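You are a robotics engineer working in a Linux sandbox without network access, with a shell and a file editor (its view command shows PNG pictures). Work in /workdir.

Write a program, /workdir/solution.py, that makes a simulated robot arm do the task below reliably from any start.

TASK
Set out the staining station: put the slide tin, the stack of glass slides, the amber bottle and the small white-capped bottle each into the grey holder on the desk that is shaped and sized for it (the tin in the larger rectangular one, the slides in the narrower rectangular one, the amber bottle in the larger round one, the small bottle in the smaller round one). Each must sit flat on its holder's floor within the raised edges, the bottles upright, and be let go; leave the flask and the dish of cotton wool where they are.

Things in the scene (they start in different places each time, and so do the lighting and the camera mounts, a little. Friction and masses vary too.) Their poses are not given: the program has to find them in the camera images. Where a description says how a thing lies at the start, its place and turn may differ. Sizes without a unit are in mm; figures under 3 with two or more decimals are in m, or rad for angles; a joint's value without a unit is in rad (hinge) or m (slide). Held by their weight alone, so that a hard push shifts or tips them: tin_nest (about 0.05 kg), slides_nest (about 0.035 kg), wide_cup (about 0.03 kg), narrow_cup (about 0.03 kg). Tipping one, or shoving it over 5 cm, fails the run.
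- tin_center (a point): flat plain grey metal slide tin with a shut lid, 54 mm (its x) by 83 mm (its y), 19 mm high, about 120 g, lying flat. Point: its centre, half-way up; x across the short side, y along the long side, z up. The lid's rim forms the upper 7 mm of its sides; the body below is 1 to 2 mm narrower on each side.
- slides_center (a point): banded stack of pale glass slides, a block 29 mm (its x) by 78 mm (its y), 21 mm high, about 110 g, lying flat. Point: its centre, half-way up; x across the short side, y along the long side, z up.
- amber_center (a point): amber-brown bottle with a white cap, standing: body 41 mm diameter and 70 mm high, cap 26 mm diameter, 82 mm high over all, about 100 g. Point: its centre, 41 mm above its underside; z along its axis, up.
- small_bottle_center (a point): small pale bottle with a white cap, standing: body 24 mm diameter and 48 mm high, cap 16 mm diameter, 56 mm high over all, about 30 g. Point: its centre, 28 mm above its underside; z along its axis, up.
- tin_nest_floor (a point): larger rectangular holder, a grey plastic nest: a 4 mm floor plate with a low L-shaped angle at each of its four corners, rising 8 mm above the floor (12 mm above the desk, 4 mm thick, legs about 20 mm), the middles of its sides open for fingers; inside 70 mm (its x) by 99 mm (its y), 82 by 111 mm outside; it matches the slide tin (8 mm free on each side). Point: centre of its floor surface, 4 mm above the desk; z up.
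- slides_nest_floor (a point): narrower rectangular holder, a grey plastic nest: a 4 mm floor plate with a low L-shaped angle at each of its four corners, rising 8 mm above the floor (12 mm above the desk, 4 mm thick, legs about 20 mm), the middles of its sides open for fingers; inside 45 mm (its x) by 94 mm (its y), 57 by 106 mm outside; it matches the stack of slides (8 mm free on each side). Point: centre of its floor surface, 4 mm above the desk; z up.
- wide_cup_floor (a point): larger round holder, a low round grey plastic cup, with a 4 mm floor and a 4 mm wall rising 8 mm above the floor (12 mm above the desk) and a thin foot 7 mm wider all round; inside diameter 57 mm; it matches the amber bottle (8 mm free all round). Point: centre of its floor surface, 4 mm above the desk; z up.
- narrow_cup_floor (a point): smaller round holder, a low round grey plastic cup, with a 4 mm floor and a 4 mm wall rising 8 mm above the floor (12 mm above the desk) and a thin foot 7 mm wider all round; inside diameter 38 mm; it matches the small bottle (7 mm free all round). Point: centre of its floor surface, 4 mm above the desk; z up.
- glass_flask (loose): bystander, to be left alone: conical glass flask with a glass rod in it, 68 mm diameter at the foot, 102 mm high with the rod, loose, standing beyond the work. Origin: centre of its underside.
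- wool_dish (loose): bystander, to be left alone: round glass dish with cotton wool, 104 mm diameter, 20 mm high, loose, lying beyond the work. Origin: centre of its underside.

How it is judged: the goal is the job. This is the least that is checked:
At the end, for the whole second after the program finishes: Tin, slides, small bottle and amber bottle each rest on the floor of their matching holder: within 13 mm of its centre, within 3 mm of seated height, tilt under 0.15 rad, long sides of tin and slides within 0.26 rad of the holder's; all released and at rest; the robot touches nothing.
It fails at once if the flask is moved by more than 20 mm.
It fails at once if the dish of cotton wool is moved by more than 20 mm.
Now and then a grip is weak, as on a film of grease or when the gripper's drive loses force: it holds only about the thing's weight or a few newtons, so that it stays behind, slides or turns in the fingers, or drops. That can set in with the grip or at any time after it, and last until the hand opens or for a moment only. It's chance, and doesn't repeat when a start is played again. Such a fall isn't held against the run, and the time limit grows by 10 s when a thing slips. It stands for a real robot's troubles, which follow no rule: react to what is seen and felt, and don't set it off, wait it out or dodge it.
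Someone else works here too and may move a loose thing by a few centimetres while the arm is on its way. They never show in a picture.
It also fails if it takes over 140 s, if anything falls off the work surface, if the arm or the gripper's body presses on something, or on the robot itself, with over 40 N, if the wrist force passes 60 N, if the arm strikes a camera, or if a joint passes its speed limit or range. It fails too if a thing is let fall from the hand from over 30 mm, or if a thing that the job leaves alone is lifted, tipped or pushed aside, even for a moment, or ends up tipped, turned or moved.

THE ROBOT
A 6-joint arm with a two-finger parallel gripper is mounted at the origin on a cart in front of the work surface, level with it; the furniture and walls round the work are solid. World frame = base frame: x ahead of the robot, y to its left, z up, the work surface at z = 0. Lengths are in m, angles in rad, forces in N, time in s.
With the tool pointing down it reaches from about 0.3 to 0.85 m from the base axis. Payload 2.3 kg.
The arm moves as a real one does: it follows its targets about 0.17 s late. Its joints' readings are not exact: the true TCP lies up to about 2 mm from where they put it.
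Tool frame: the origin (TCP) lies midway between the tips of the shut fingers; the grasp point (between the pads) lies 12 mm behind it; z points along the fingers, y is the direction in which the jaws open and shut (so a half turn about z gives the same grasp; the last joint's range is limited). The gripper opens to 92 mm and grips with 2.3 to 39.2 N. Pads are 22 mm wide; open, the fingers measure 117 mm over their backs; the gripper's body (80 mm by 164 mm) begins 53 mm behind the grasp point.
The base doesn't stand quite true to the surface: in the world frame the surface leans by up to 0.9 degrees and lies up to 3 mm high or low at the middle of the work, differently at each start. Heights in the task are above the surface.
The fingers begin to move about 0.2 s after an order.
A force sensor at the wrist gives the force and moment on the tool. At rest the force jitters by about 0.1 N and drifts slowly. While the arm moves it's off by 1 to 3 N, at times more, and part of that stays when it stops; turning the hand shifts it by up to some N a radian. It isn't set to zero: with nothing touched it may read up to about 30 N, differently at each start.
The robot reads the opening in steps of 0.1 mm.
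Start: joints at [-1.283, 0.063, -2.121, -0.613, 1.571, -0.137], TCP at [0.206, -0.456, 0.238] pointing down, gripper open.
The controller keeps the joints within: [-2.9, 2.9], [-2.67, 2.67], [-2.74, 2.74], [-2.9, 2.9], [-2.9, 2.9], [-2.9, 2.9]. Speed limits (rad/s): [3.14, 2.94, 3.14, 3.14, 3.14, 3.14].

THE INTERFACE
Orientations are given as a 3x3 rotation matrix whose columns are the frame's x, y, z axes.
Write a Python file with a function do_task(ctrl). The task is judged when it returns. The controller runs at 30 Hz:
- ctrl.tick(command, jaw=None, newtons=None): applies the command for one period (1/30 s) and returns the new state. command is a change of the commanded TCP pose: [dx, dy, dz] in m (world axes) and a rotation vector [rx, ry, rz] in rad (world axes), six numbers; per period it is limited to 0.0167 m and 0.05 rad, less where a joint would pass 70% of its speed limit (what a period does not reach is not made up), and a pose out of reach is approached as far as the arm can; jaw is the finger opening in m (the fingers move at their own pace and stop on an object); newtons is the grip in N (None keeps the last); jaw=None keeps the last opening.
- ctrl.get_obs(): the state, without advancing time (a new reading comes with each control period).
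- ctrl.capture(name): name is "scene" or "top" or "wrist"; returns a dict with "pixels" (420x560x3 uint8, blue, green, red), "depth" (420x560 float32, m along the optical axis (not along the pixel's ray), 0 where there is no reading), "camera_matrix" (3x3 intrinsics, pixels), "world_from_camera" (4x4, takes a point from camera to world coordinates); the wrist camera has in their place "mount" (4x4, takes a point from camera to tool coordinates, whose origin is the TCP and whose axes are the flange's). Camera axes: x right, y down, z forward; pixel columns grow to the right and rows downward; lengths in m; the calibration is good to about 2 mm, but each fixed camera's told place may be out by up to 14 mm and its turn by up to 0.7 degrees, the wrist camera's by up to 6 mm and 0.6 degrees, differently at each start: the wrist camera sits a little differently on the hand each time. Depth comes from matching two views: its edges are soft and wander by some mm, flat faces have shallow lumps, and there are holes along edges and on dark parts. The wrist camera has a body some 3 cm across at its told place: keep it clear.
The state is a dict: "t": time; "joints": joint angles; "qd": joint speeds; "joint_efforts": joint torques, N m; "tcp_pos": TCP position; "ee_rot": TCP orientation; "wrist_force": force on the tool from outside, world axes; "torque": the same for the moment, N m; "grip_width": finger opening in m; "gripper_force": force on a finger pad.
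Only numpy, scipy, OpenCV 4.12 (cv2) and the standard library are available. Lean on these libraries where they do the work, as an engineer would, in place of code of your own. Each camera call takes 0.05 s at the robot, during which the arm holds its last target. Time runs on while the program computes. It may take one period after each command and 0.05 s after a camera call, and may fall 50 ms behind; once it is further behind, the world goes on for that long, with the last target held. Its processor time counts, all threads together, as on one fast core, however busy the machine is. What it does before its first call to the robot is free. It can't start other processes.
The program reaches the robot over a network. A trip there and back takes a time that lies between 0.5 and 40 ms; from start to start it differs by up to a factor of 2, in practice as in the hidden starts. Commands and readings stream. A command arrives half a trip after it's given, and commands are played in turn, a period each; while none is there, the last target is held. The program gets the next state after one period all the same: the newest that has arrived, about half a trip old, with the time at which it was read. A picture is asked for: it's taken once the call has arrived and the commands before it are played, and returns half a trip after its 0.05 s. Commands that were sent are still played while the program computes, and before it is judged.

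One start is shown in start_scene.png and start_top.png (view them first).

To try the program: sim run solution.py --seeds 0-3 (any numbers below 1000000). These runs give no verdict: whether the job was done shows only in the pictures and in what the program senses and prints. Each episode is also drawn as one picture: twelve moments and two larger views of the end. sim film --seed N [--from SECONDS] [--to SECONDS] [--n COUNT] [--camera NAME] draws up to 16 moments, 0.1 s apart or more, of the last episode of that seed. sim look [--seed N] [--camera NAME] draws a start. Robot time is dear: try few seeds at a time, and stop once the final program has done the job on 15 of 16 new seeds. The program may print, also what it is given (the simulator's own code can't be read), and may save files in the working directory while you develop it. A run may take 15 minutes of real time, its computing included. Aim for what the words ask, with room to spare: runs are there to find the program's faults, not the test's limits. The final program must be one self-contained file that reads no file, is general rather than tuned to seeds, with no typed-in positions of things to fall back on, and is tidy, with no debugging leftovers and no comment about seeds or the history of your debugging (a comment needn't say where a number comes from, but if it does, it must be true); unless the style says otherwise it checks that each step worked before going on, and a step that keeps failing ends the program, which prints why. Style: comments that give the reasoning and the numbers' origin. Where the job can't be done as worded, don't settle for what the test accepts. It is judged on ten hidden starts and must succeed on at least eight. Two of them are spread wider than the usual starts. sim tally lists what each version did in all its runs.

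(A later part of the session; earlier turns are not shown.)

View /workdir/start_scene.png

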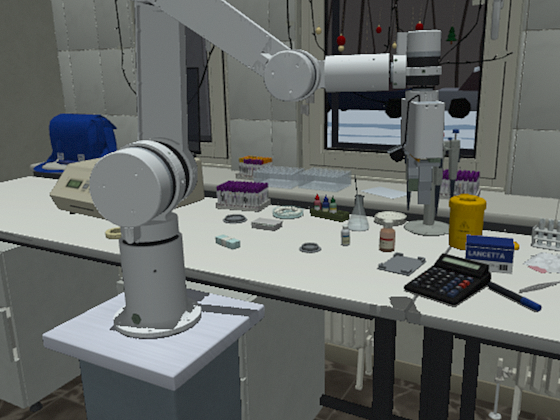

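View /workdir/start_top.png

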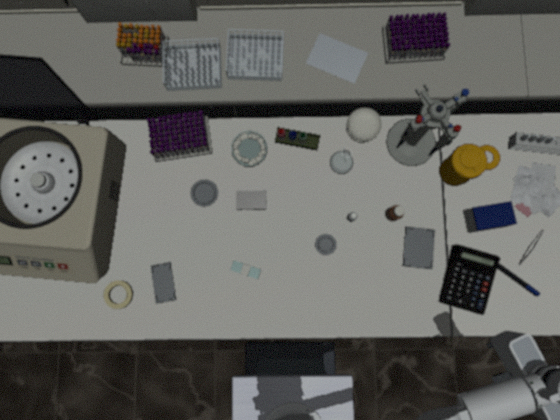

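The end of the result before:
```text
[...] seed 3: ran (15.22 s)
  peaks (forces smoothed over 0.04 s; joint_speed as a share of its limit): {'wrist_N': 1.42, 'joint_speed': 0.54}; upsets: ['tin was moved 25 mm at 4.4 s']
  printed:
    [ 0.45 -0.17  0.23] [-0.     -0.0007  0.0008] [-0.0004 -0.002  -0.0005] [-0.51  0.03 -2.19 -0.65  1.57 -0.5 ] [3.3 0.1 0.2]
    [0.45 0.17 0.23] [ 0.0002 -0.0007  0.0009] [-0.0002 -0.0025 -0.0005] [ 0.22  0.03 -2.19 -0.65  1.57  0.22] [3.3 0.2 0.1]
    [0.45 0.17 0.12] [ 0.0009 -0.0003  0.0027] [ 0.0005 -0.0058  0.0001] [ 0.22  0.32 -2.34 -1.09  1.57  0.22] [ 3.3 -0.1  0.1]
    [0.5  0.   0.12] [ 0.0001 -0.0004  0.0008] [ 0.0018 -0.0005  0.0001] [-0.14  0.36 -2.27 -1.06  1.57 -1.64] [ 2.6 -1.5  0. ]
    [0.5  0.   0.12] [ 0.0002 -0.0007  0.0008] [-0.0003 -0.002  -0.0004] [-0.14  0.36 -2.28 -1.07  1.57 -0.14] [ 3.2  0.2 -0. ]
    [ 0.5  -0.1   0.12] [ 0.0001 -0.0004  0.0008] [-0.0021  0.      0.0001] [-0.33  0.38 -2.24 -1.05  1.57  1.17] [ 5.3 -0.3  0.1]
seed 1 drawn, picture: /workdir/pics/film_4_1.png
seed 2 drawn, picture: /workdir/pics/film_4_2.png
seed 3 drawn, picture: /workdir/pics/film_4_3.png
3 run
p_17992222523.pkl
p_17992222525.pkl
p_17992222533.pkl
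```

```bash
cd /workdir; cat > v.py <<'E'
import cv2,numpy as np,pickle,glob,sys
def Tw(c):
    if 'mount' not in c: return c['world_from_camera']
    T=np.eye(4);T[:3,:3]=c['obs']['ee_rot'];T[:3,3]=c['obs']['tcp_pos'];return T@c['mount']
def cloud(c):
    K=c['camera_matrix'];T=Tw(c);D=c['depth'];v,u=np.mgrid[:420,:560]
    return np.stack([(u-K[0,2])/K[0,0]*D,(v-K[1,2])/K[1,1]*D,D],-1)@T[:3,:3].T+T[:3,3]
def hv(c,lo=-.012,hi=.03):
    P=cloud(c);h=cv2.applyColorMap(np.clip((P[...,2]-lo)/(hi-lo)*255,0,255).astype('uint8'),cv2.COLORMAP_JET);h[c['depth']==0]=0;return h
if __name__=='__main__':
  for k,f in enumerate(sorted(glob.glob('data/p_*'))):
    d=pickle.load(open(f,'rb'))
    r=[np.hstack([c['pixels'],hv(c)]) for c in d['w']]
    cv2.imwrite('w%d.png'%k,np.hstack([np.vstack(r[:3]),np.vstack(r[3:])]))
    print(d['w'][0]['mount'].round(4), d['w'][0]['camera_matrix'])
    D=np.array([c['depth'] for c in d['top']]);print(np.median(D[:,150:300,150:400].std(0)))
E
python3 v.py
```

View /workdir/w0.png

View /workdir/w1.png

```text
[[ 5.000e-04 -9.595e-01 -2.818e-01  7.700e-02]
 [ 1.000e+00  8.000e-04 -1.200e-03 -8.900e-03]
 [ 1.400e-03 -2.818e-01  9.595e-01 -1.528e-01]
 [ 0.000e+00  0.000e+00  0.000e+00  1.000e+00]] [[293.02240186   0.         279.80949187]
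 [  0.         293.02240186 207.81237732]
 [  0.           0.           1.        ]]
0.0023637936
[[ 5.000e-04 -9.595e-01 -2.818e-01  7.710e-02]
 [ 1.000e+00  8.000e-04 -1.200e-03 -8.900e-03]
 [ 1.400e-03 -2.818e-01  9.595e-01 -1.528e-01]
 [ 0.000e+00  0.000e+00  0.000e+00  1.000e+00]] [[293.02240186   0.         279.80949187]
 [  0.         293.02240186 207.81237732]
 [  0.           0.           1.        ]]
0.0023882636
[[ 5.000e-04 -9.595e-01 -2.818e-01  7.710e-02]
 [ 1.000e+00  8.000e-04 -1.200e-03 -8.900e-03]
 [ 1.400e-03 -2.818e-01  9.595e-01 -1.528e-01]
 [ 0.000e+00  0.000e+00  0.000e+00  1.000e+00]] [[293.02240186   0.         279.80949187]
 [  0.         293.02240186 207.81237732]
 [  0.           0.           1.        ]]
0.002315282
```

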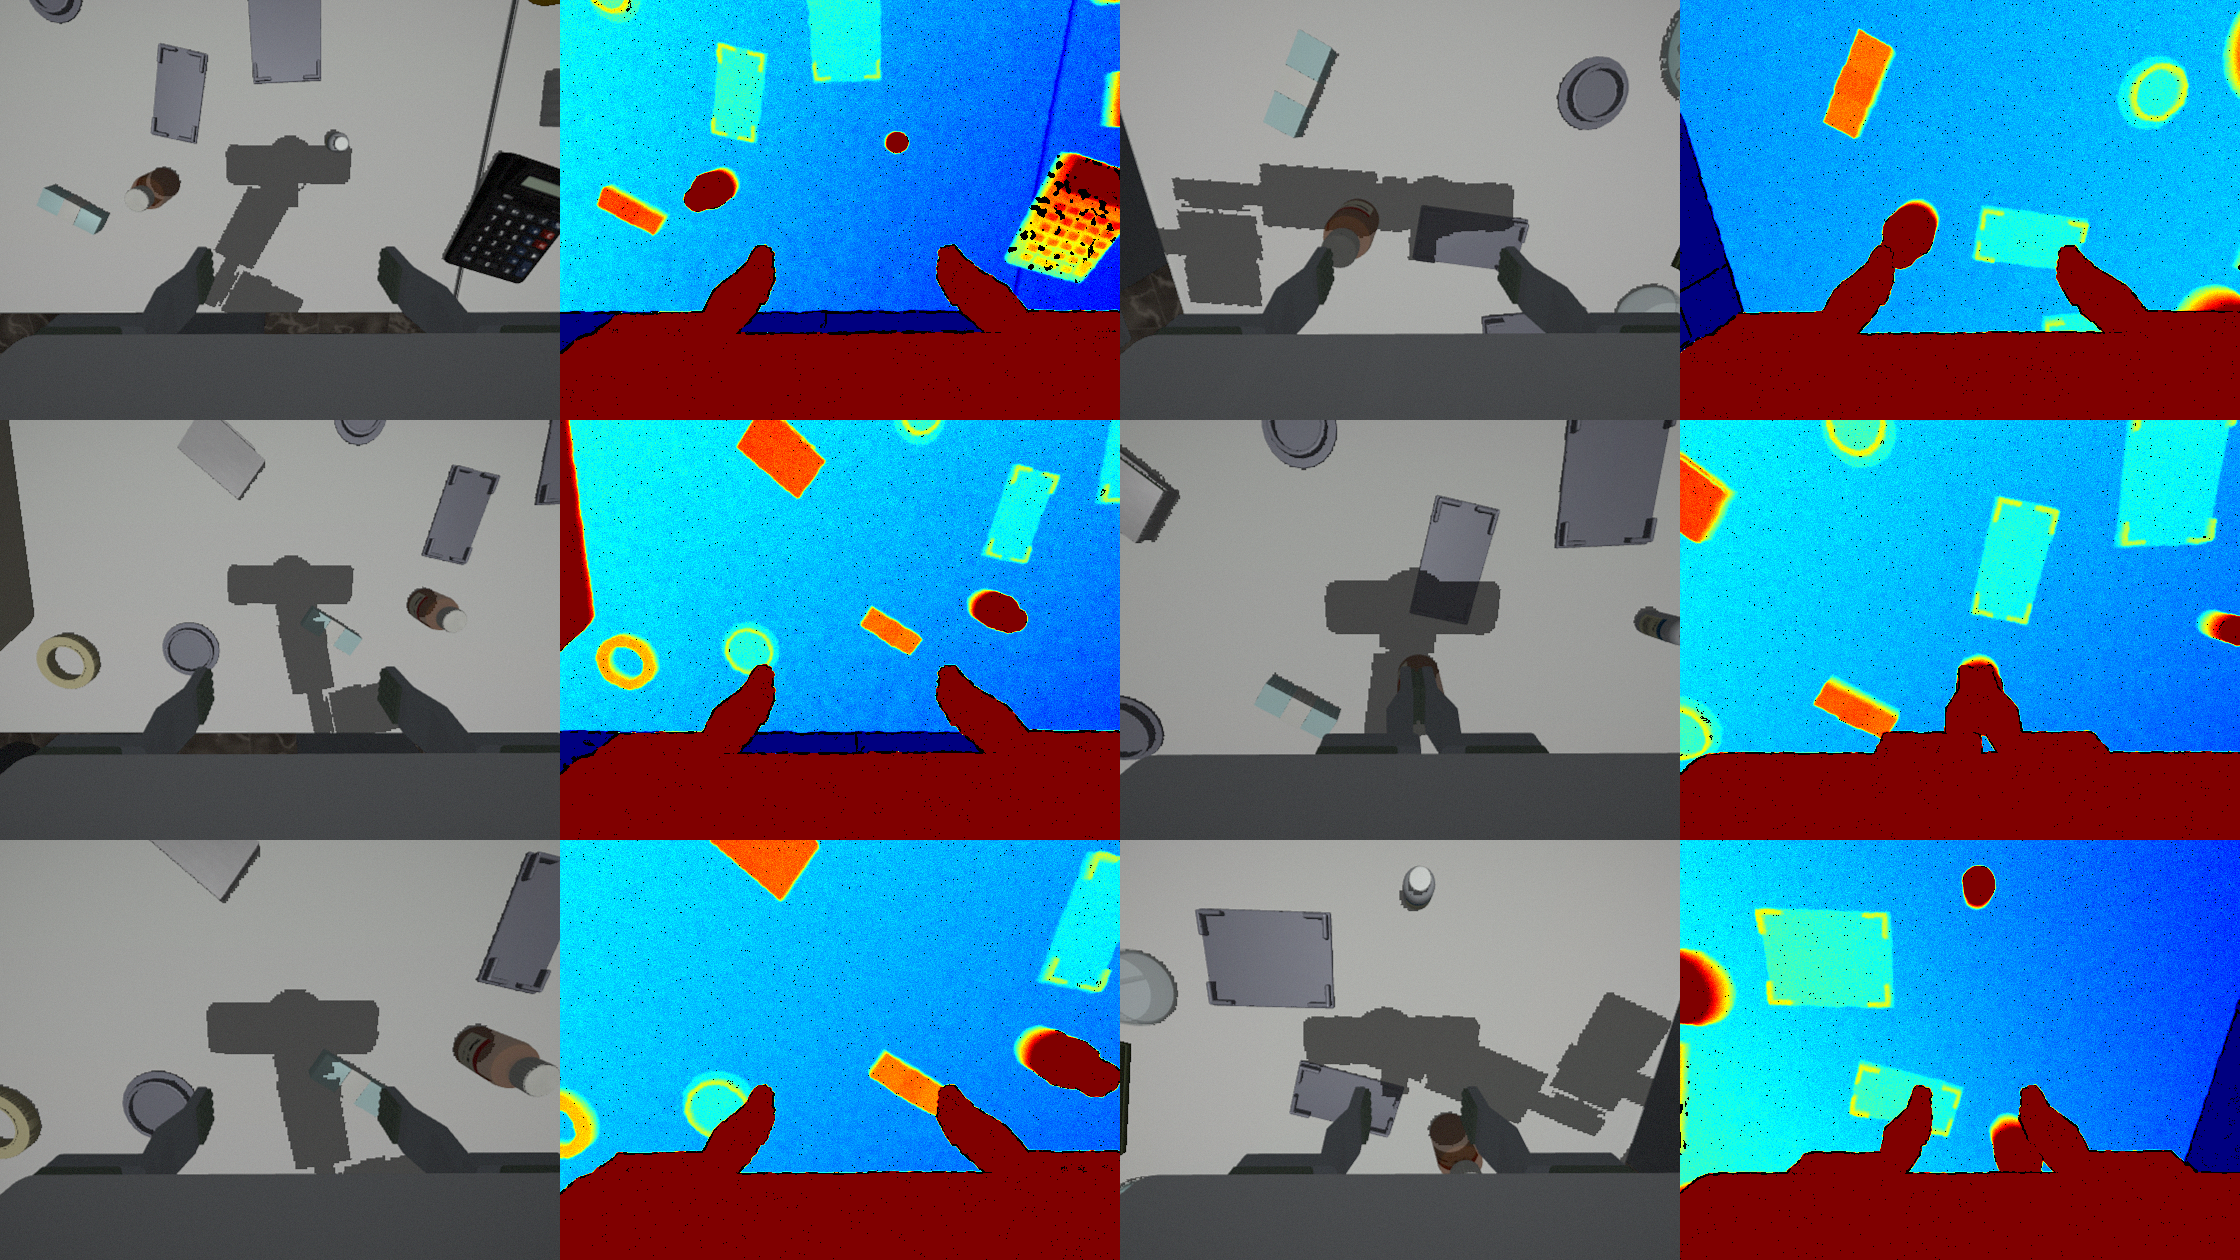

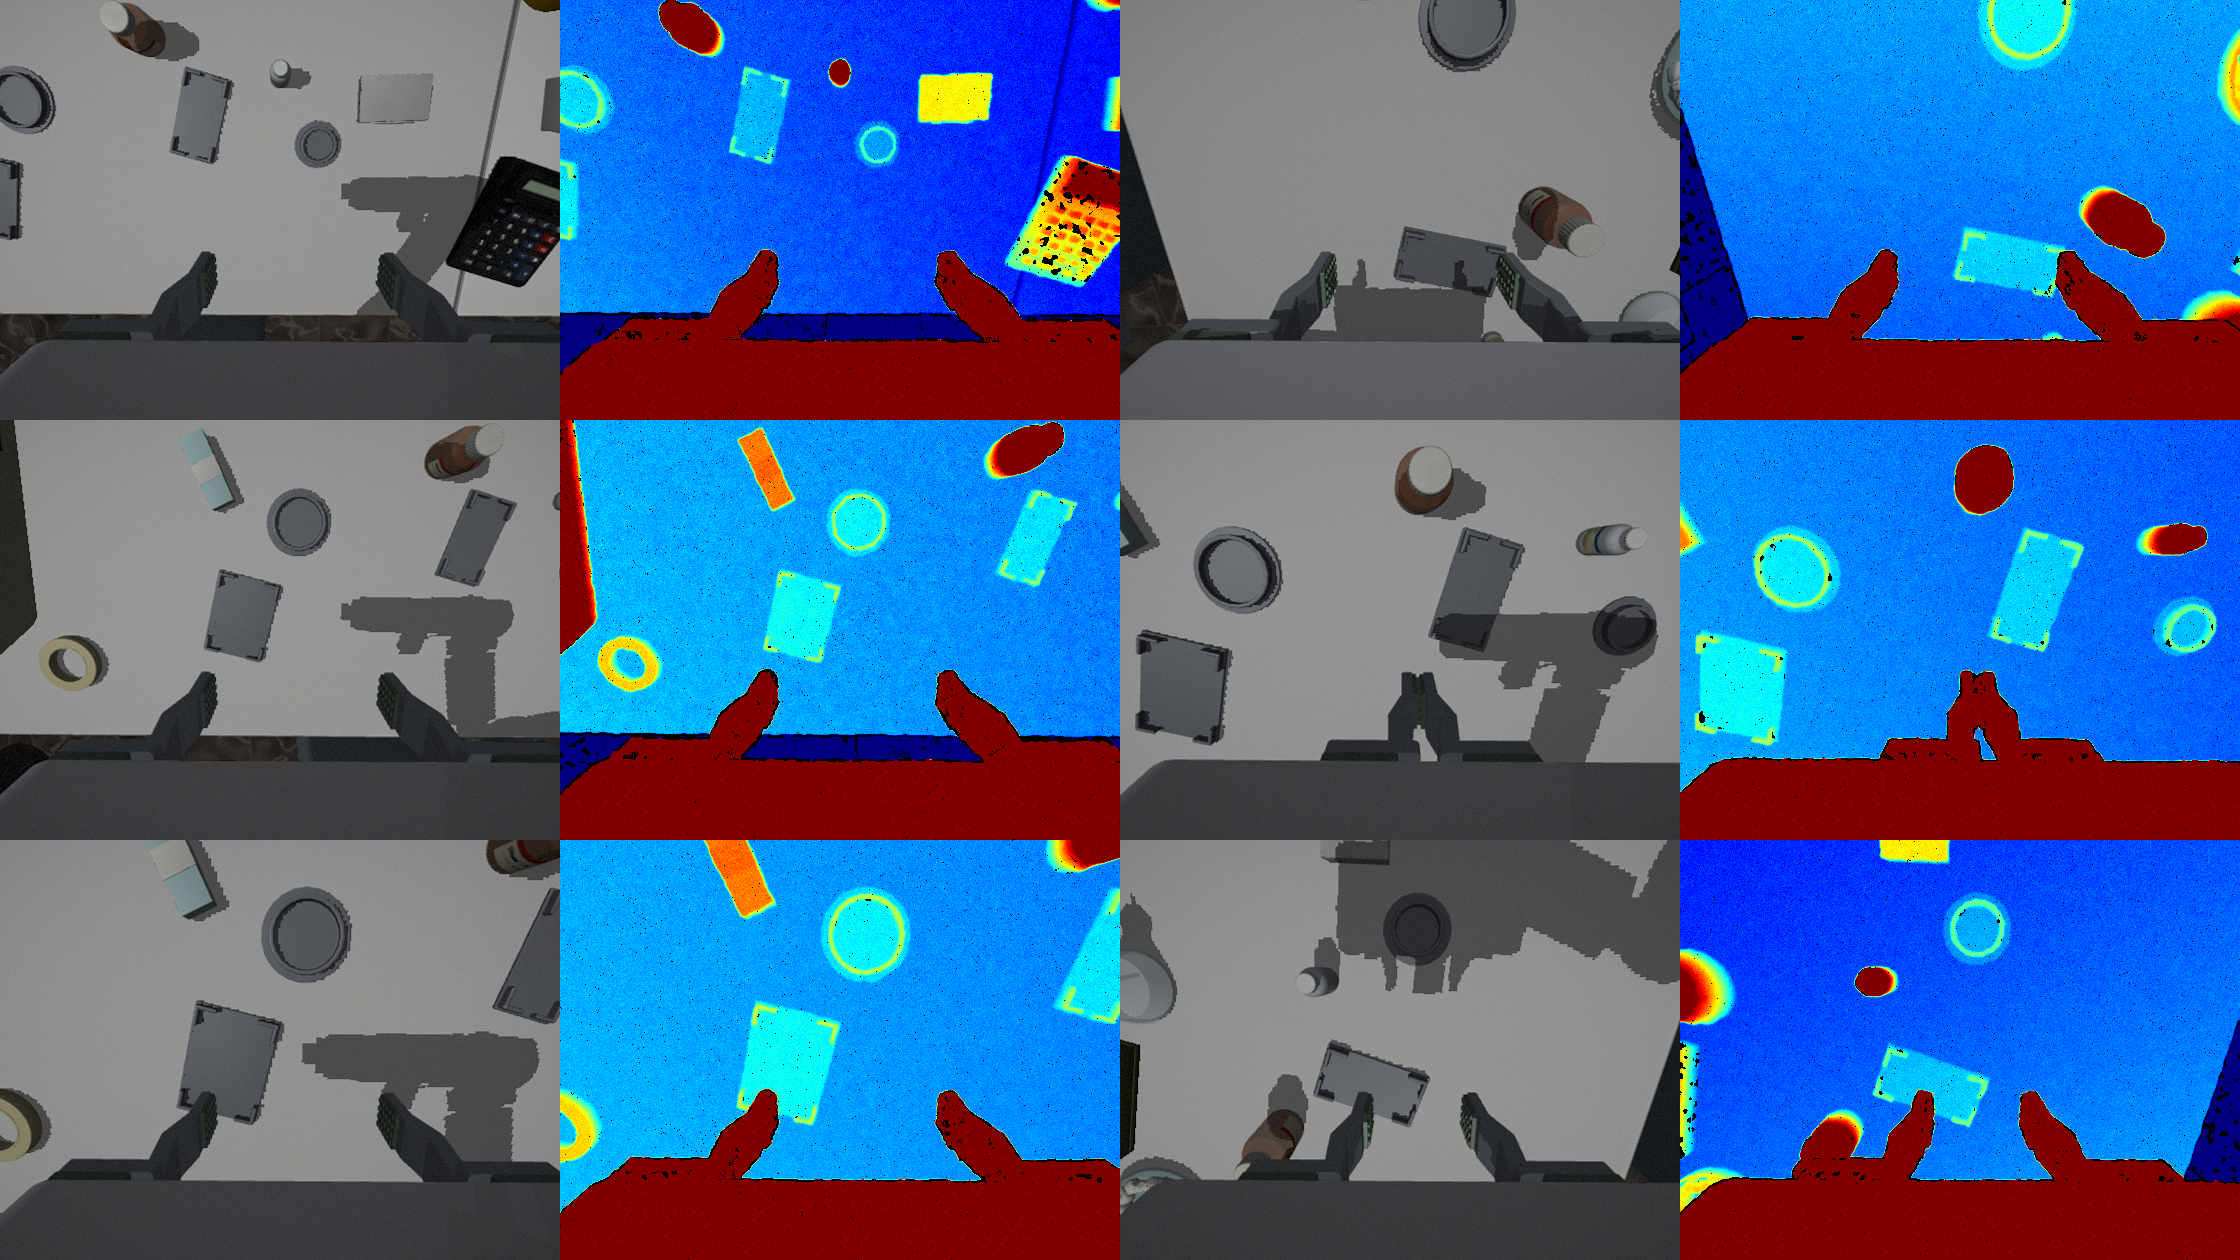

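```bash
cd /workdir; cat > a.py <<'E'
from v import *
np.set_printoptions(suppress=True,precision=2,linewidth=150)
ims=[];rs=[]
for k,f in enumerate(sorted(glob.glob('data/p_*'))):
    d=pickle.load(open(f,'rb'))
    for j,c in enumerate(d['w']+d['top'][:1]):
        P=cloud(c);ok=(abs(P[...,2])<.02)&(c['depth']>0)&(abs(P[...,1])<.4)&(P[...,0]<.8)
        A=np.stack([P[...,0]-.5,P[...,1],np.ones_like(P[...,0])],-1);m=ok
        for t in (.006,.004,.003,.002,.002):
            w=np.linalg.lstsq(A[m],P[...,2][m],rcond=None)[0];r=P[...,2]-A@w;m=ok&(abs(r)<t*(1 if j<6 else 3))
        print(k,j,w*1000,r[m].std()*1000)
        if j in(0,4): rs.append(cv2.applyColorMap(np.clip(cv2.blur(np.where(m,r,0),(9,9))/.001*128+128,0,255).astype('uint8'),cv2.COLORMAP_JET))
    row=[]
    for j in (0,4):
        c=d['w'][j];P=cloud(c);Q=((P-c['obs']['tcp_pos'])@c['obs']['ee_rot'])[(c['depth']>0)&(c['depth']<.2)]*1000
        for a,b in((1,2),(0,2)):
            im=np.full((400,560,3),255,'uint8')
            for g in range(-70,71,10): cv2.line(im,(280+g*4,0),(280+g*4,400),(200,200,200) if g else (0,0,255));cv2.line(im,(0,340+g*4),(560,340+g*4),(200,200,200) if g else (0,0,255))
            u=(280+Q[:,a]*4).astype(int);v=(340+Q[:,b]*4).astype(int);o=(u>=0)&(u<560)&(v>=0)&(v<400);im[v[o],u[o]]=0;row.append(im)
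    ims.append(np.hstack(row))
cv2.imwrite('f.png',np.vstack(ims));cv2.imwrite('r.png',np.vstack([np.hstack(rs[0::2]),np.hstack(rs[1::2])]))
c=d['top'][0];P=cloud(c)
for n,(u,v) in dict(cent=(80,170),pip=(430,90),yel=(465,145),rack=(175,115)).items(): 
    q=P[v-25:v+25,u-25:u+25].reshape(-1,3)[c['depth'][v-25:v+25,u-25:u+25].ravel()>0];print(n,q[np.argsort(q[:,2])[-10]]*1000)
L=d['log'];print(np.array([np.r_[o['t'],p*1000,o['tcp_pos']*1000,o['wrist_force']] for p,o in L[150:200:2]]))
E
python3 a.py
```

View /workdir/f.png

View /workdir/r.png

```text
0 0 [ 6.66 10.34  1.37] 0.7744434402933604
0 1 [ 7.94  6.97 -0.09] 0.7742059246192483
0 2 [ 7.44  6.88 -0.58] 0.7013743606962929
0 3 [ 3.69 -0.43  0.52] 0.698834807204952
0 4 [7.35 8.33 0.51] 0.6976933256642013
0 5 [15.81  6.81  0.78] 0.6999949878165301
0 6 [12.88 -4.36  2.91] 2.797896654464383
1 0 [-2.54  7.18 -2.64] 0.7753329718026415
1 1 [-1.31  3.83 -0.92] 0.7722384799940434
1 2 [-1.82  3.7  -0.98] 0.6967114207991957
1 3 [ 1.04  8.17 -1.56] 0.700345104818588
1 4 [-2.39  5.44 -1.64] 0.7013026267322583
1 5 [-5.68  9.34 -1.75] 0.6989666753839873
1 6 [ 5.99 14.25  8.51] 2.791039906663945
2 0 [-20.54   3.05   2.62] 0.77009134391015
2 1 [-19.28  -0.24   1.94] 0.7714195254223968
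2 2 [-19.75  -0.39   1.63] 0.6955913668104889
2 3 [-21.49  -5.21   2.23] 0.6970657510714175
2 4 [-20.42   1.24   2.27] 0.6988881381127823
2 5 [-13.78   1.37   2.68] 0.6989609124083344
2 6 [-14.77   8.7   -3.91] 2.7720460128674653
cent [599.47 548.02 170.73]
pip [ 742.37 -274.8   283.52]
yel [ 716.4  -353.55  235.86]
rack [810.39 348.97  74.72]
[[  5.53 450.   170.   121.77 454.27 170.53 178.24   4.32  -5.19  -3.23]
 [  5.6  450.   170.   120.   451.75 169.95 153.45   4.09  -3.57  -6.34]
 [  5.67 450.   170.   120.   448.8  169.3  133.33   4.06  -5.83  -6.51]
 [  5.73 450.   170.   120.   447.2  168.95 121.75   2.85  -3.83  -6.19]
 [  5.8  450.   170.   120.   447.67 169.08 118.18   3.57  -4.96  -5.55]
 [  5.87 450.   170.   120.   449.48 169.45 119.52   3.82  -4.96  -4.55]
 [  5.93 450.   170.   120.   450.98 169.78 121.74   3.49  -4.88  -4.65]
 [  6.   450.   170.   120.   451.53 169.94 122.94   2.91  -5.41  -4.18]
 [  6.07 450.   170.   120.   451.38 169.88 122.97   3.5   -5.21  -4.38]
 [  6.22 450.   169.99 120.   450.78 169.77 122.21   3.27  -4.65  -4.24]
 [  6.28 450.06 169.8  120.   450.58 169.73 121.69   3.41  -4.97  -4.68]
 [  6.35 450.25 169.14 120.   450.43 169.68 121.26   3.18  -5.    -4.83]
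 [  6.42 450.66 167.75 120.   450.31 169.65 120.97   3.39  -4.8   -4.39]
 [  6.48 451.33 165.48 120.   450.24 169.59 120.82   3.45  -4.91  -4.9 ]
 [  6.55 452.3  162.19 120.   450.39 168.86 120.72   3.29  -4.08  -4.14]
 [  6.62 453.58 157.84 120.   450.83 167.24 120.62   3.23  -4.25  -5.12]
 [  6.68 455.18 152.4  120.   451.54 164.7  120.49   2.37  -5.5   -4.56]
 [  6.75 457.09 145.9  120.   452.51 161.28 120.35   3.84  -4.42  -4.1 ]
 [  6.82 459.29 138.41 120.   453.74 156.86 120.13   3.16  -3.92  -6.56]
 [  6.88 461.76 130.02 120.   455.3  151.42 119.96   3.74  -3.98  -5.06]
 [  6.95 464.45 120.86 120.   457.18 144.93 119.82   0.93  -3.25  -4.21]
 [  7.02 467.33 111.07 120.   459.37 137.48 119.8    2.42  -3.66  -4.92]
 [  7.08 470.34 100.83 120.   461.76 129.17 119.78   2.55  -2.63  -3.93]
 [  7.15 473.44  90.31 120.   464.24 120.06 119.81   1.83  -0.06  -4.25]
 [  7.22 476.56  79.69 120.   466.73 110.37 119.86   2.32  -2.17  -6.06]]
```

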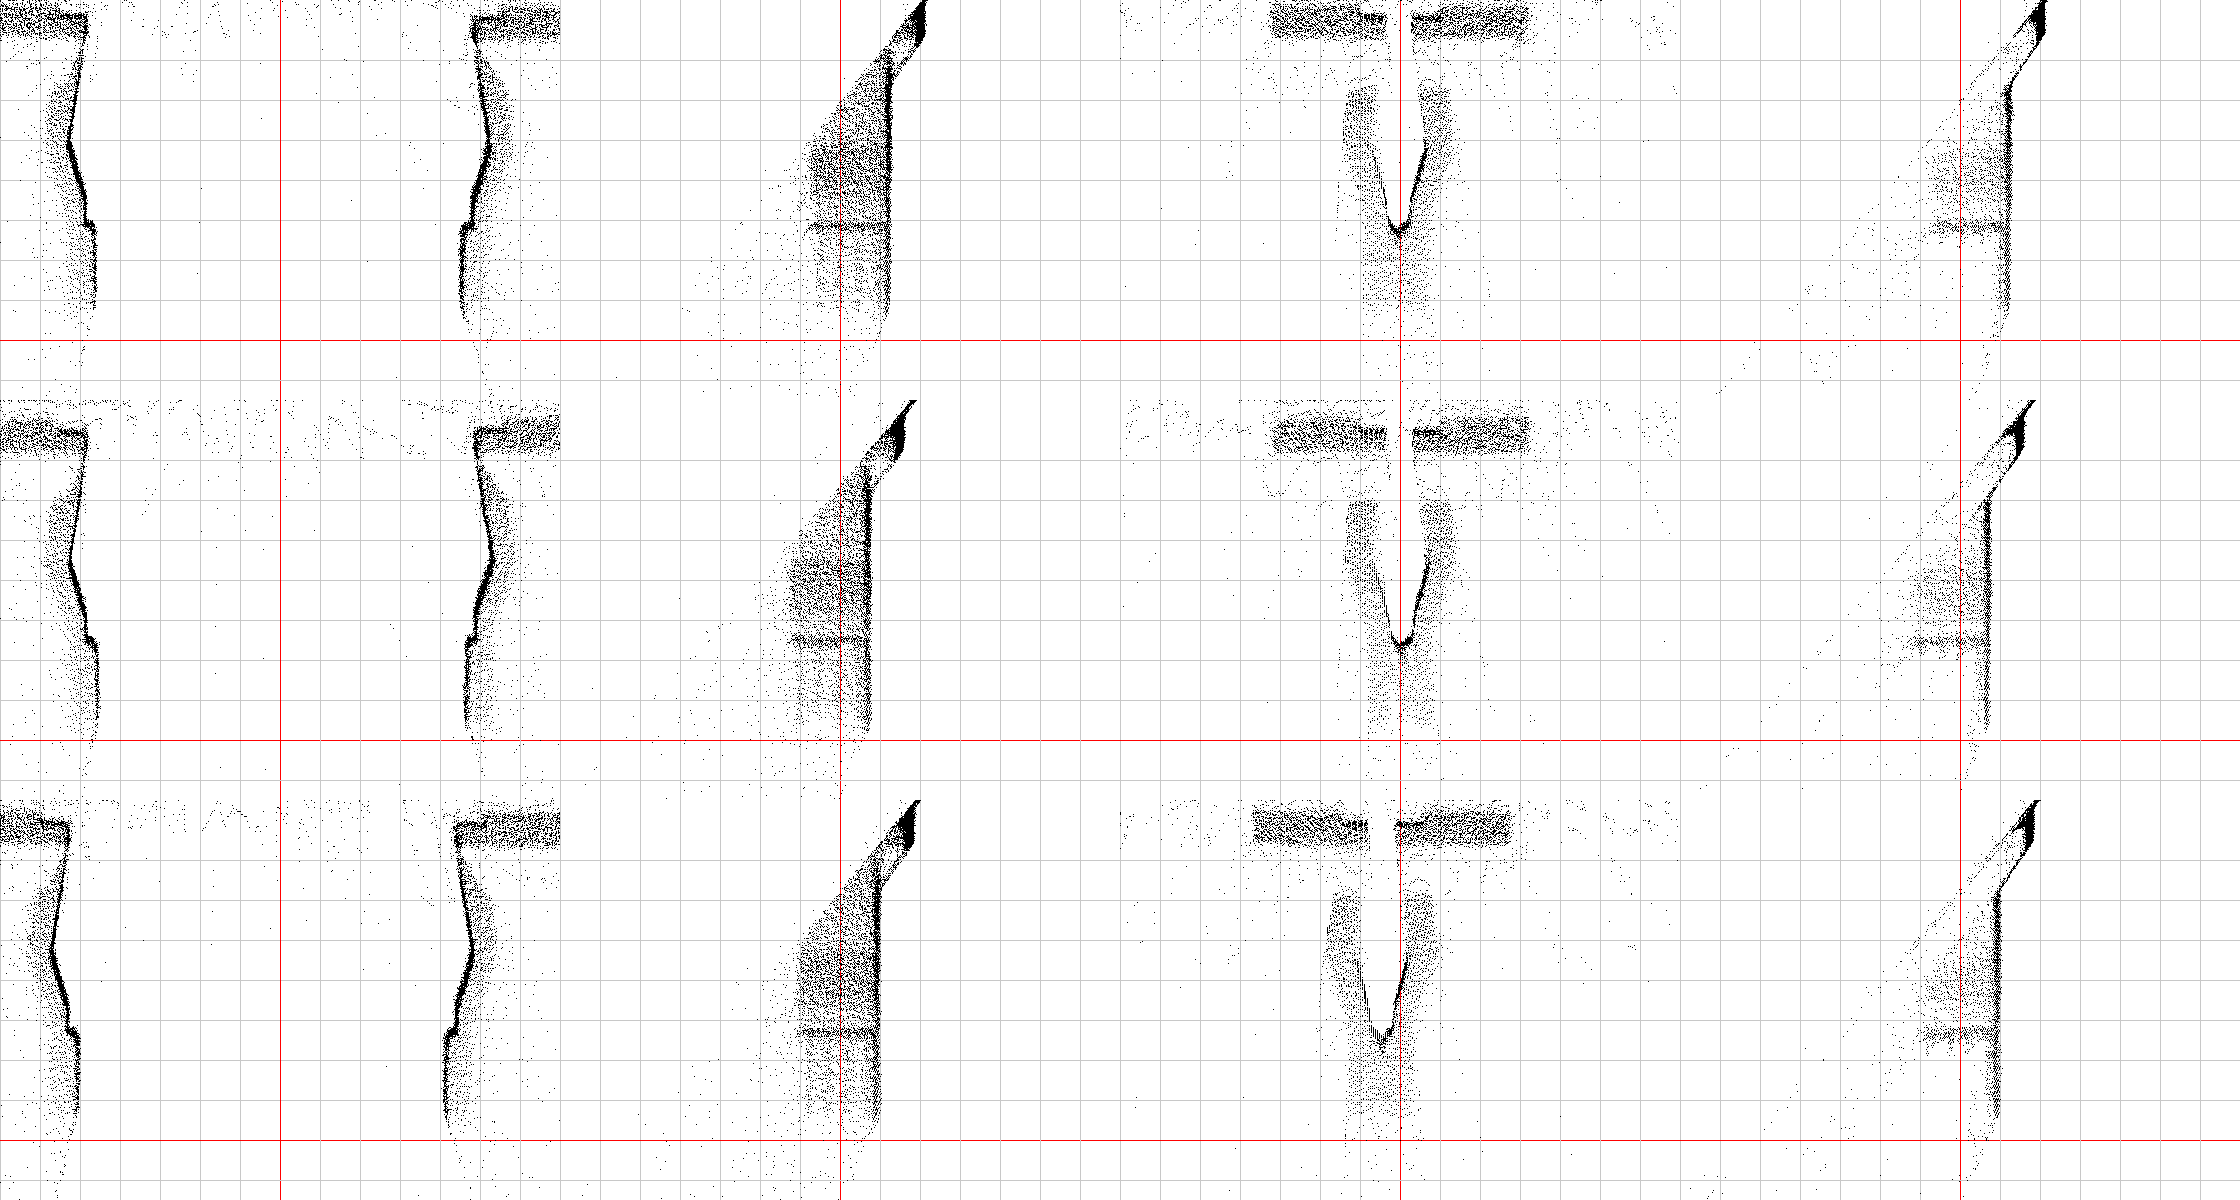

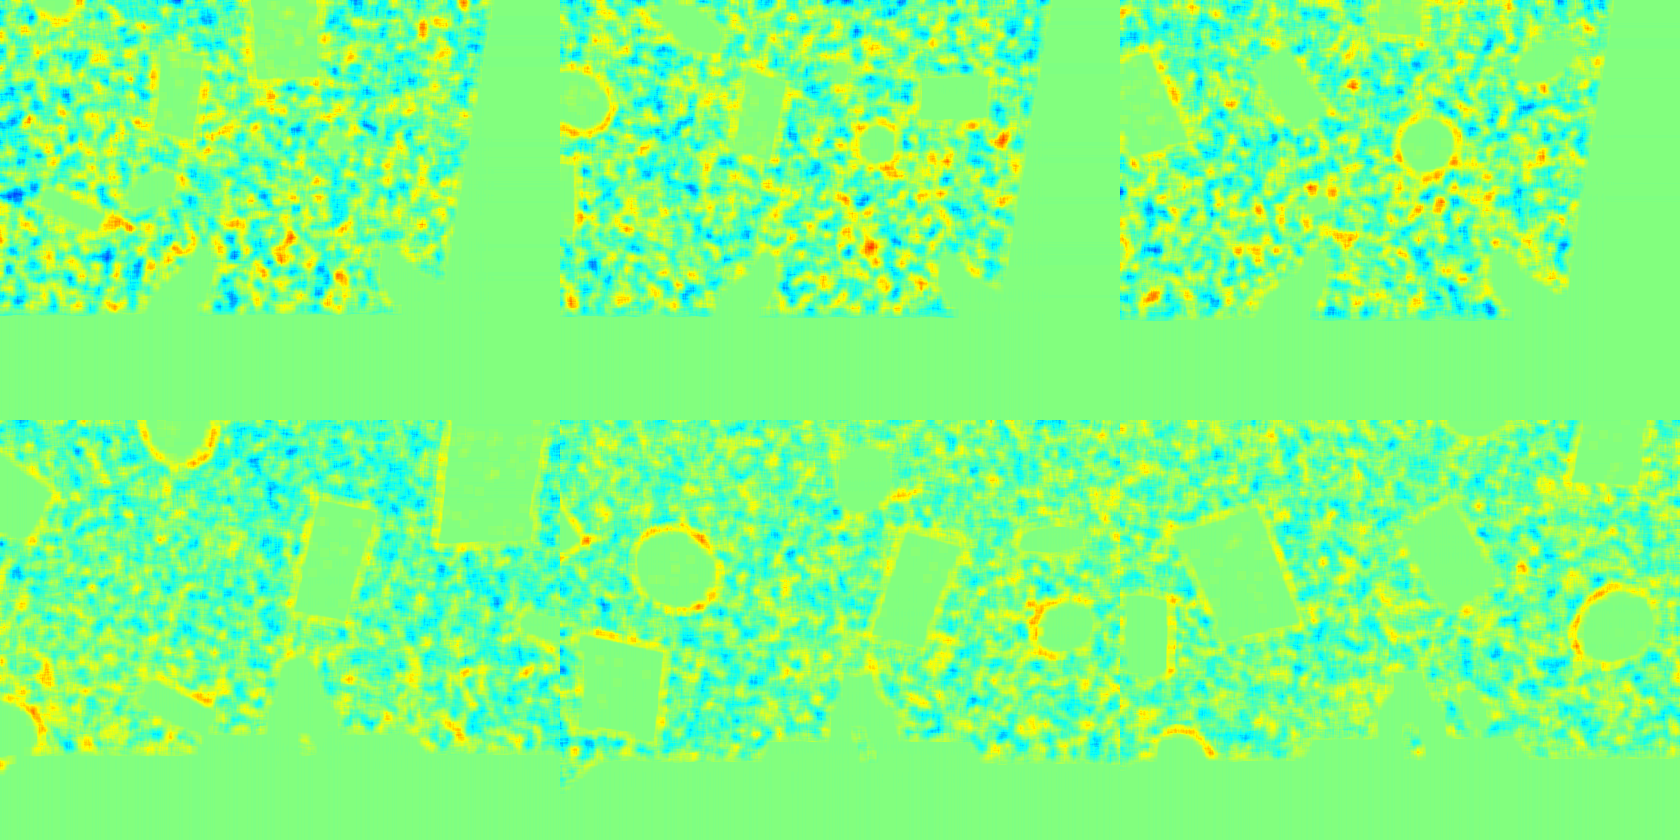

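```bash
cd /workdir; cat > probe2.py <<'E'
import numpy as np, pickle, time
from scipy.spatial.transform import Rotation as Ro
def down(y): return np.array([[np.cos(y),np.sin(y),0],[np.sin(y),-np.cos(y),0],[0,0,-1.]])
def do_task(ctrl):
    o=ctrl.get_obs(); P=o['tcp_pos'].copy(); R=o['ee_rot'].copy()
    log=[];d={'top':[ctrl.capture('top') for i in range(2)],'w':[]}
    def go(p,Rt,jaw=None,cap=True):
        nonlocal P,R
        p=np.array(p);dp=p-P;rv=Ro.from_matrix(Rt@R.T).as_rotvec()
        n=int(30*max(np.linalg.norm(dp)/.2,np.linalg.norm(rv)/.75,1))
        s=np.linspace(0,1,n+1);s=s**3*(10-15*s+6*s*s)
        for k in np.diff(s):
            P=P+dp*k
            log.append((P,ctrl.tick(np.r_[dp*k,rv*k],jaw)))
        R=Rt
        for i in range(15): log.append((P,ctrl.tick(np.zeros(6),jaw)))
        c=ctrl.capture('wrist');c['obs']=ctrl.get_obs();d['w'].append(c)
    go([.5,-.18,.28],down(0))
    go([.5,.18,.28],down(0))
    go([.36,.0,.06],down(0),0)
    go([.36,.0,.015],down(0),0)
    f0=ctrl.get_obs()['wrist_force'][2]
    for i in range(100):
        P=P-[0,0,.0003];o=ctrl.tick([0,0,-.0003,0,0,0]);log.append((P,o))
        if o['wrist_force'][2]-f0>3:break
    for i in range(10): log.append((P,ctrl.tick(np.zeros(6))))
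    print(np.array([np.r_[p[2]*1000,o['tcp_pos'][2]*1000,o['wrist_force'][2]-f0] for p,o in log[-20:]]).round(2).T.tolist())
    go([.4,.0,.15],down(0),.092)
    go([.5,.0,.2],Ro.from_rotvec([.4,.4,0]).as_matrix()@down(0),.092)
    d['log']=log
    pickle.dump(d,open('data/q_%d.pkl'%int(time.time()*10),'wb'))
E
sim run probe2.py --seeds 1-2; cat > a.py <<'E'
from v import *
from scipy.optimize import least_squares
from scipy.spatial.transform import Rotation as Ro
np.set_printoptions(suppress=True,precision=4,linewidth=150)
L=[]
for f in sorted(glob.glob('data/q_*')):
    d=pickle.load(open(f,'rb'));L+=d['log']
    c=d['w'][3];P=cloud(c);m=(abs(P[...,2])<.008)&(c['depth']>0)&(P[...,0]<.45)&(abs(P[...,1])<.05)
    A=np.stack([P[...,0]-.36,P[...,1],np.ones_like(P[...,0])],-1);m0=m
    for t in (.004,.002,.002):
        w=np.linalg.lstsq(A[m],P[...,2][m],rcond=None)[0];m=m0&(abs(P[...,2]-A@w)<t)
    print('plane',w*1000)
    for j in (0,1,4):
        c=d['w'][j];c['depth']=cv2.medianBlur(c['depth'],3);P=cloud(c);Q=((P-c['obs']['tcp_pos'])@c['obs']['ee_rot'])[(c['depth']>0)&(c['depth']<.17)]*1000
        F=Q[(Q[:,2]>-55)&(Q[:,2]<-10)];hh,e=np.histogram(F[:,0],np.arange(0,20,.5));x0=e[hh.argmax()];x0=np.median(F[abs(F[:,0]-x0)<1.5,0])
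        F=Q[(Q[:,0]<x0-4)&(Q[:,0]>x0-16)];p=F[(F[:,2]>-20)&(F[:,2]<-8)];l,r=np.median(p[p[:,1]<0,1]),np.median(p[p[:,1]>0,1]);y0=(l+r)/2
        g=abs(F[:,1]-y0)-(r-l)/2;e=F[(g>.8)&(g<2)&(F[:,2]<-18)&(F[:,2]>-36)]
        print(x0,y0,r-l,np.median(e[:,2]),len(e),np.percentile(e[:,2],[25,75]))
q=np.array([o['joints'] for p,o in L[::5]]);p=np.array([o['tcp_pos'] for p,o in L[::5]]);R=np.array([o['ee_rot'] for p,o in L[::5]])
def res(x):
    d1,a2,a3,off,d5,d6,a1=x
    e=q[:,1]-q[:,2];g=e+q[:,3]
    r=a1+a2*np.sin(q[:,1])+a3*np.sin(e)+d5*np.sin(g);z=d1+a2*np.cos(q[:,1])+a3*np.cos(e)+d5*np.cos(g)
    w=np.c_[r*np.cos(q[:,0])-off*np.sin(q[:,0]),r*np.sin(q[:,0])+off*np.cos(q[:,0]),z]
    return (w+d6*R[:,:,2]-p).ravel()
s=least_squares(res,[.2,.4,.4,.07,.1,.3,0]);print(s.x,abs(s.fun).max())
# bottle profiles
d=pickle.load(open(sorted(glob.glob('data/p_*'))[1],'rb'));im=np.full((900,1200,3),255,'uint8')
for n,(xy,H) in enumerate((((.67,0),.082),((.63,-.16),.056))):
  for c in d['w']:
    P=cloud(c)[cv2.medianBlur(c['depth'],3)>0];P=P[(np.hypot(P[:,0]-xy[0],P[:,1]-xy[1])<.07)&(P[:,2]<.1)]
    t=P[abs(P[:,2]-H)<.006]
    if len(t)<100: continue
    t=t[t[:,2]>np.median(t[:,2])-.002];cc=t.mean(0);print(n,cc,len(t))
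    r=np.hypot(*(P[:,:2]-cc[:2]).T);k=r<.05
    im[np.clip(((cc[2]-P[k,2])*1e4+20).astype(int),0,899),(r[k]*1e4+600*n).astype(int)]=0
im[20::100,:]=(0,0,255);im[:,::100]=(0,0,255)
cv2.imwrite('f.png',im)
E
python3 a.py
```

View /workdir/f.png

```text
seed 1: ran (15.39 s)
  peaks (forces smoothed over 0.04 s; joint_speed as a share of its limit): {'wrist_N': 40.93, 'joint_speed': 0.59}
  printed:
    [[2.1, 1.8, 1.5, 1.2, 0.9, 0.6, 0.3, 0.0, -0.3, -0.6, -0.6, -0.6, -0.6, -0.6, -0.6, -0.6, -0.6, -0.6, -0.6, -0.6], [4.46, 4.15, 3.85, 3.56, 3.25, 2.95, 2.66, 2.36, 2.06, 1.81, 1.72, 1.69, 1.68, 1.67, 1.65, 1.65, 1.64, 1.63, 1.66, 1.65], [0.24, 0.03, -0.11, 0.1, -0.13, 0.38, 0.03, -0.06, -0.21, 4.87, 15.4, 23.73, 28.78, 30.42, 32.86, 35.01, 35.49, 35.43, 35.6, 35.71]]
seed 2: ran (15.82 s)
  peaks (forces smoothed over 0.04 s; joint_speed as a share of its limit): {'wrist_N': 44.35, 'joint_speed': 0.6}
  printed:
    [[-1.8, -2.1, -2.4, -2.7, -3.0, -3.3, -3.6, -3.9, -4.2, -4.5, -4.5, -4.5, -4.5, -4.5, -4.5, -4.5, -4.5, -4.5, -4.5, -4.5], [0.55, 0.26, -0.05, -0.35, -0.64, -0.94, -1.25, -1.56, -1.84, -1.94, -1.97, -2.0, -2.02, -2.02, -2.04, -2.04, -2.04, -2.04, -2.04, -2.03], [-0.14, -0.18, -0.14, -0.09, -0.19, 0.09, 0.02, -0.05, 0.1, 13.65, 21.18, 27.76, 30.12, 33.1, 36.42, 37.83, 38.3, 38.77, 38.85, 38.41]]
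seed 1 drawn, picture: /workdir/pics/film_6_1.png
seed 2 drawn, picture: /workdir/pics/film_6_2.png
2 run
plane [-20.8562   1.3965   4.0422]
9.124905386372228 -4.574673418798959 92.06025940300206 -26.956921874034286 131 [-27.1643 -26.7508]
9.098133867528517 -4.503519408024278 91.91205123638548 -26.853953561571103 127 [-27.1288 -26.55  ]
9.135030030321973 -4.640746606534389 92.00832456451332 -26.89650779029267 131 [-27.1646 -26.5192]
plane [-2.8451  5.5154 -1.7284]
6.770539257286047 0.47975040671860114 92.28544782417246 -25.06420462440775 147 [-25.557  -24.6671]
6.805296820710139 0.5472139848725739 92.26483499507242 -25.101451401413897 167 [-25.6954 -24.7587]
6.764208292098725 0.5407891630781592 92.37933157356872 -25.042129847358517 154 [-25.4325 -24.678 ]
[ 0.277   0.3668  0.3192  0.0683  0.211   0.2208 -0.    ] 1.0842737818705928e-10
0 [ 0.6191 -0.0107  0.0785] 666
0 [ 0.6167 -0.0097  0.0805] 664
0 [ 0.6213 -0.0115  0.0801] 899
0 [ 0.6183 -0.0091  0.0798] 1507
0 [ 0.628  -0.0134  0.0793] 124
1 [ 0.5807 -0.161   0.0518] 151
1 [ 0.5801 -0.1598  0.0532] 349
1 [ 0.5829 -0.157   0.0523] 289
```

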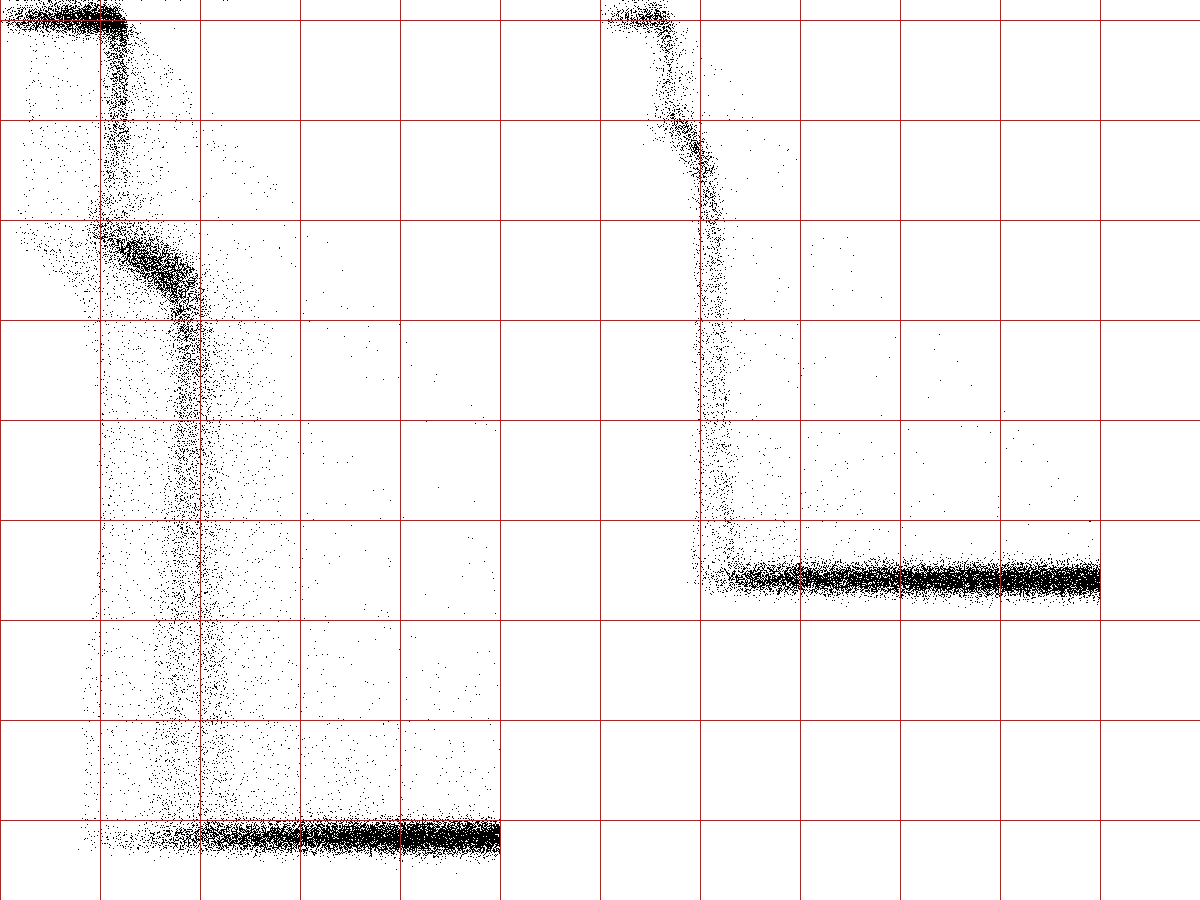

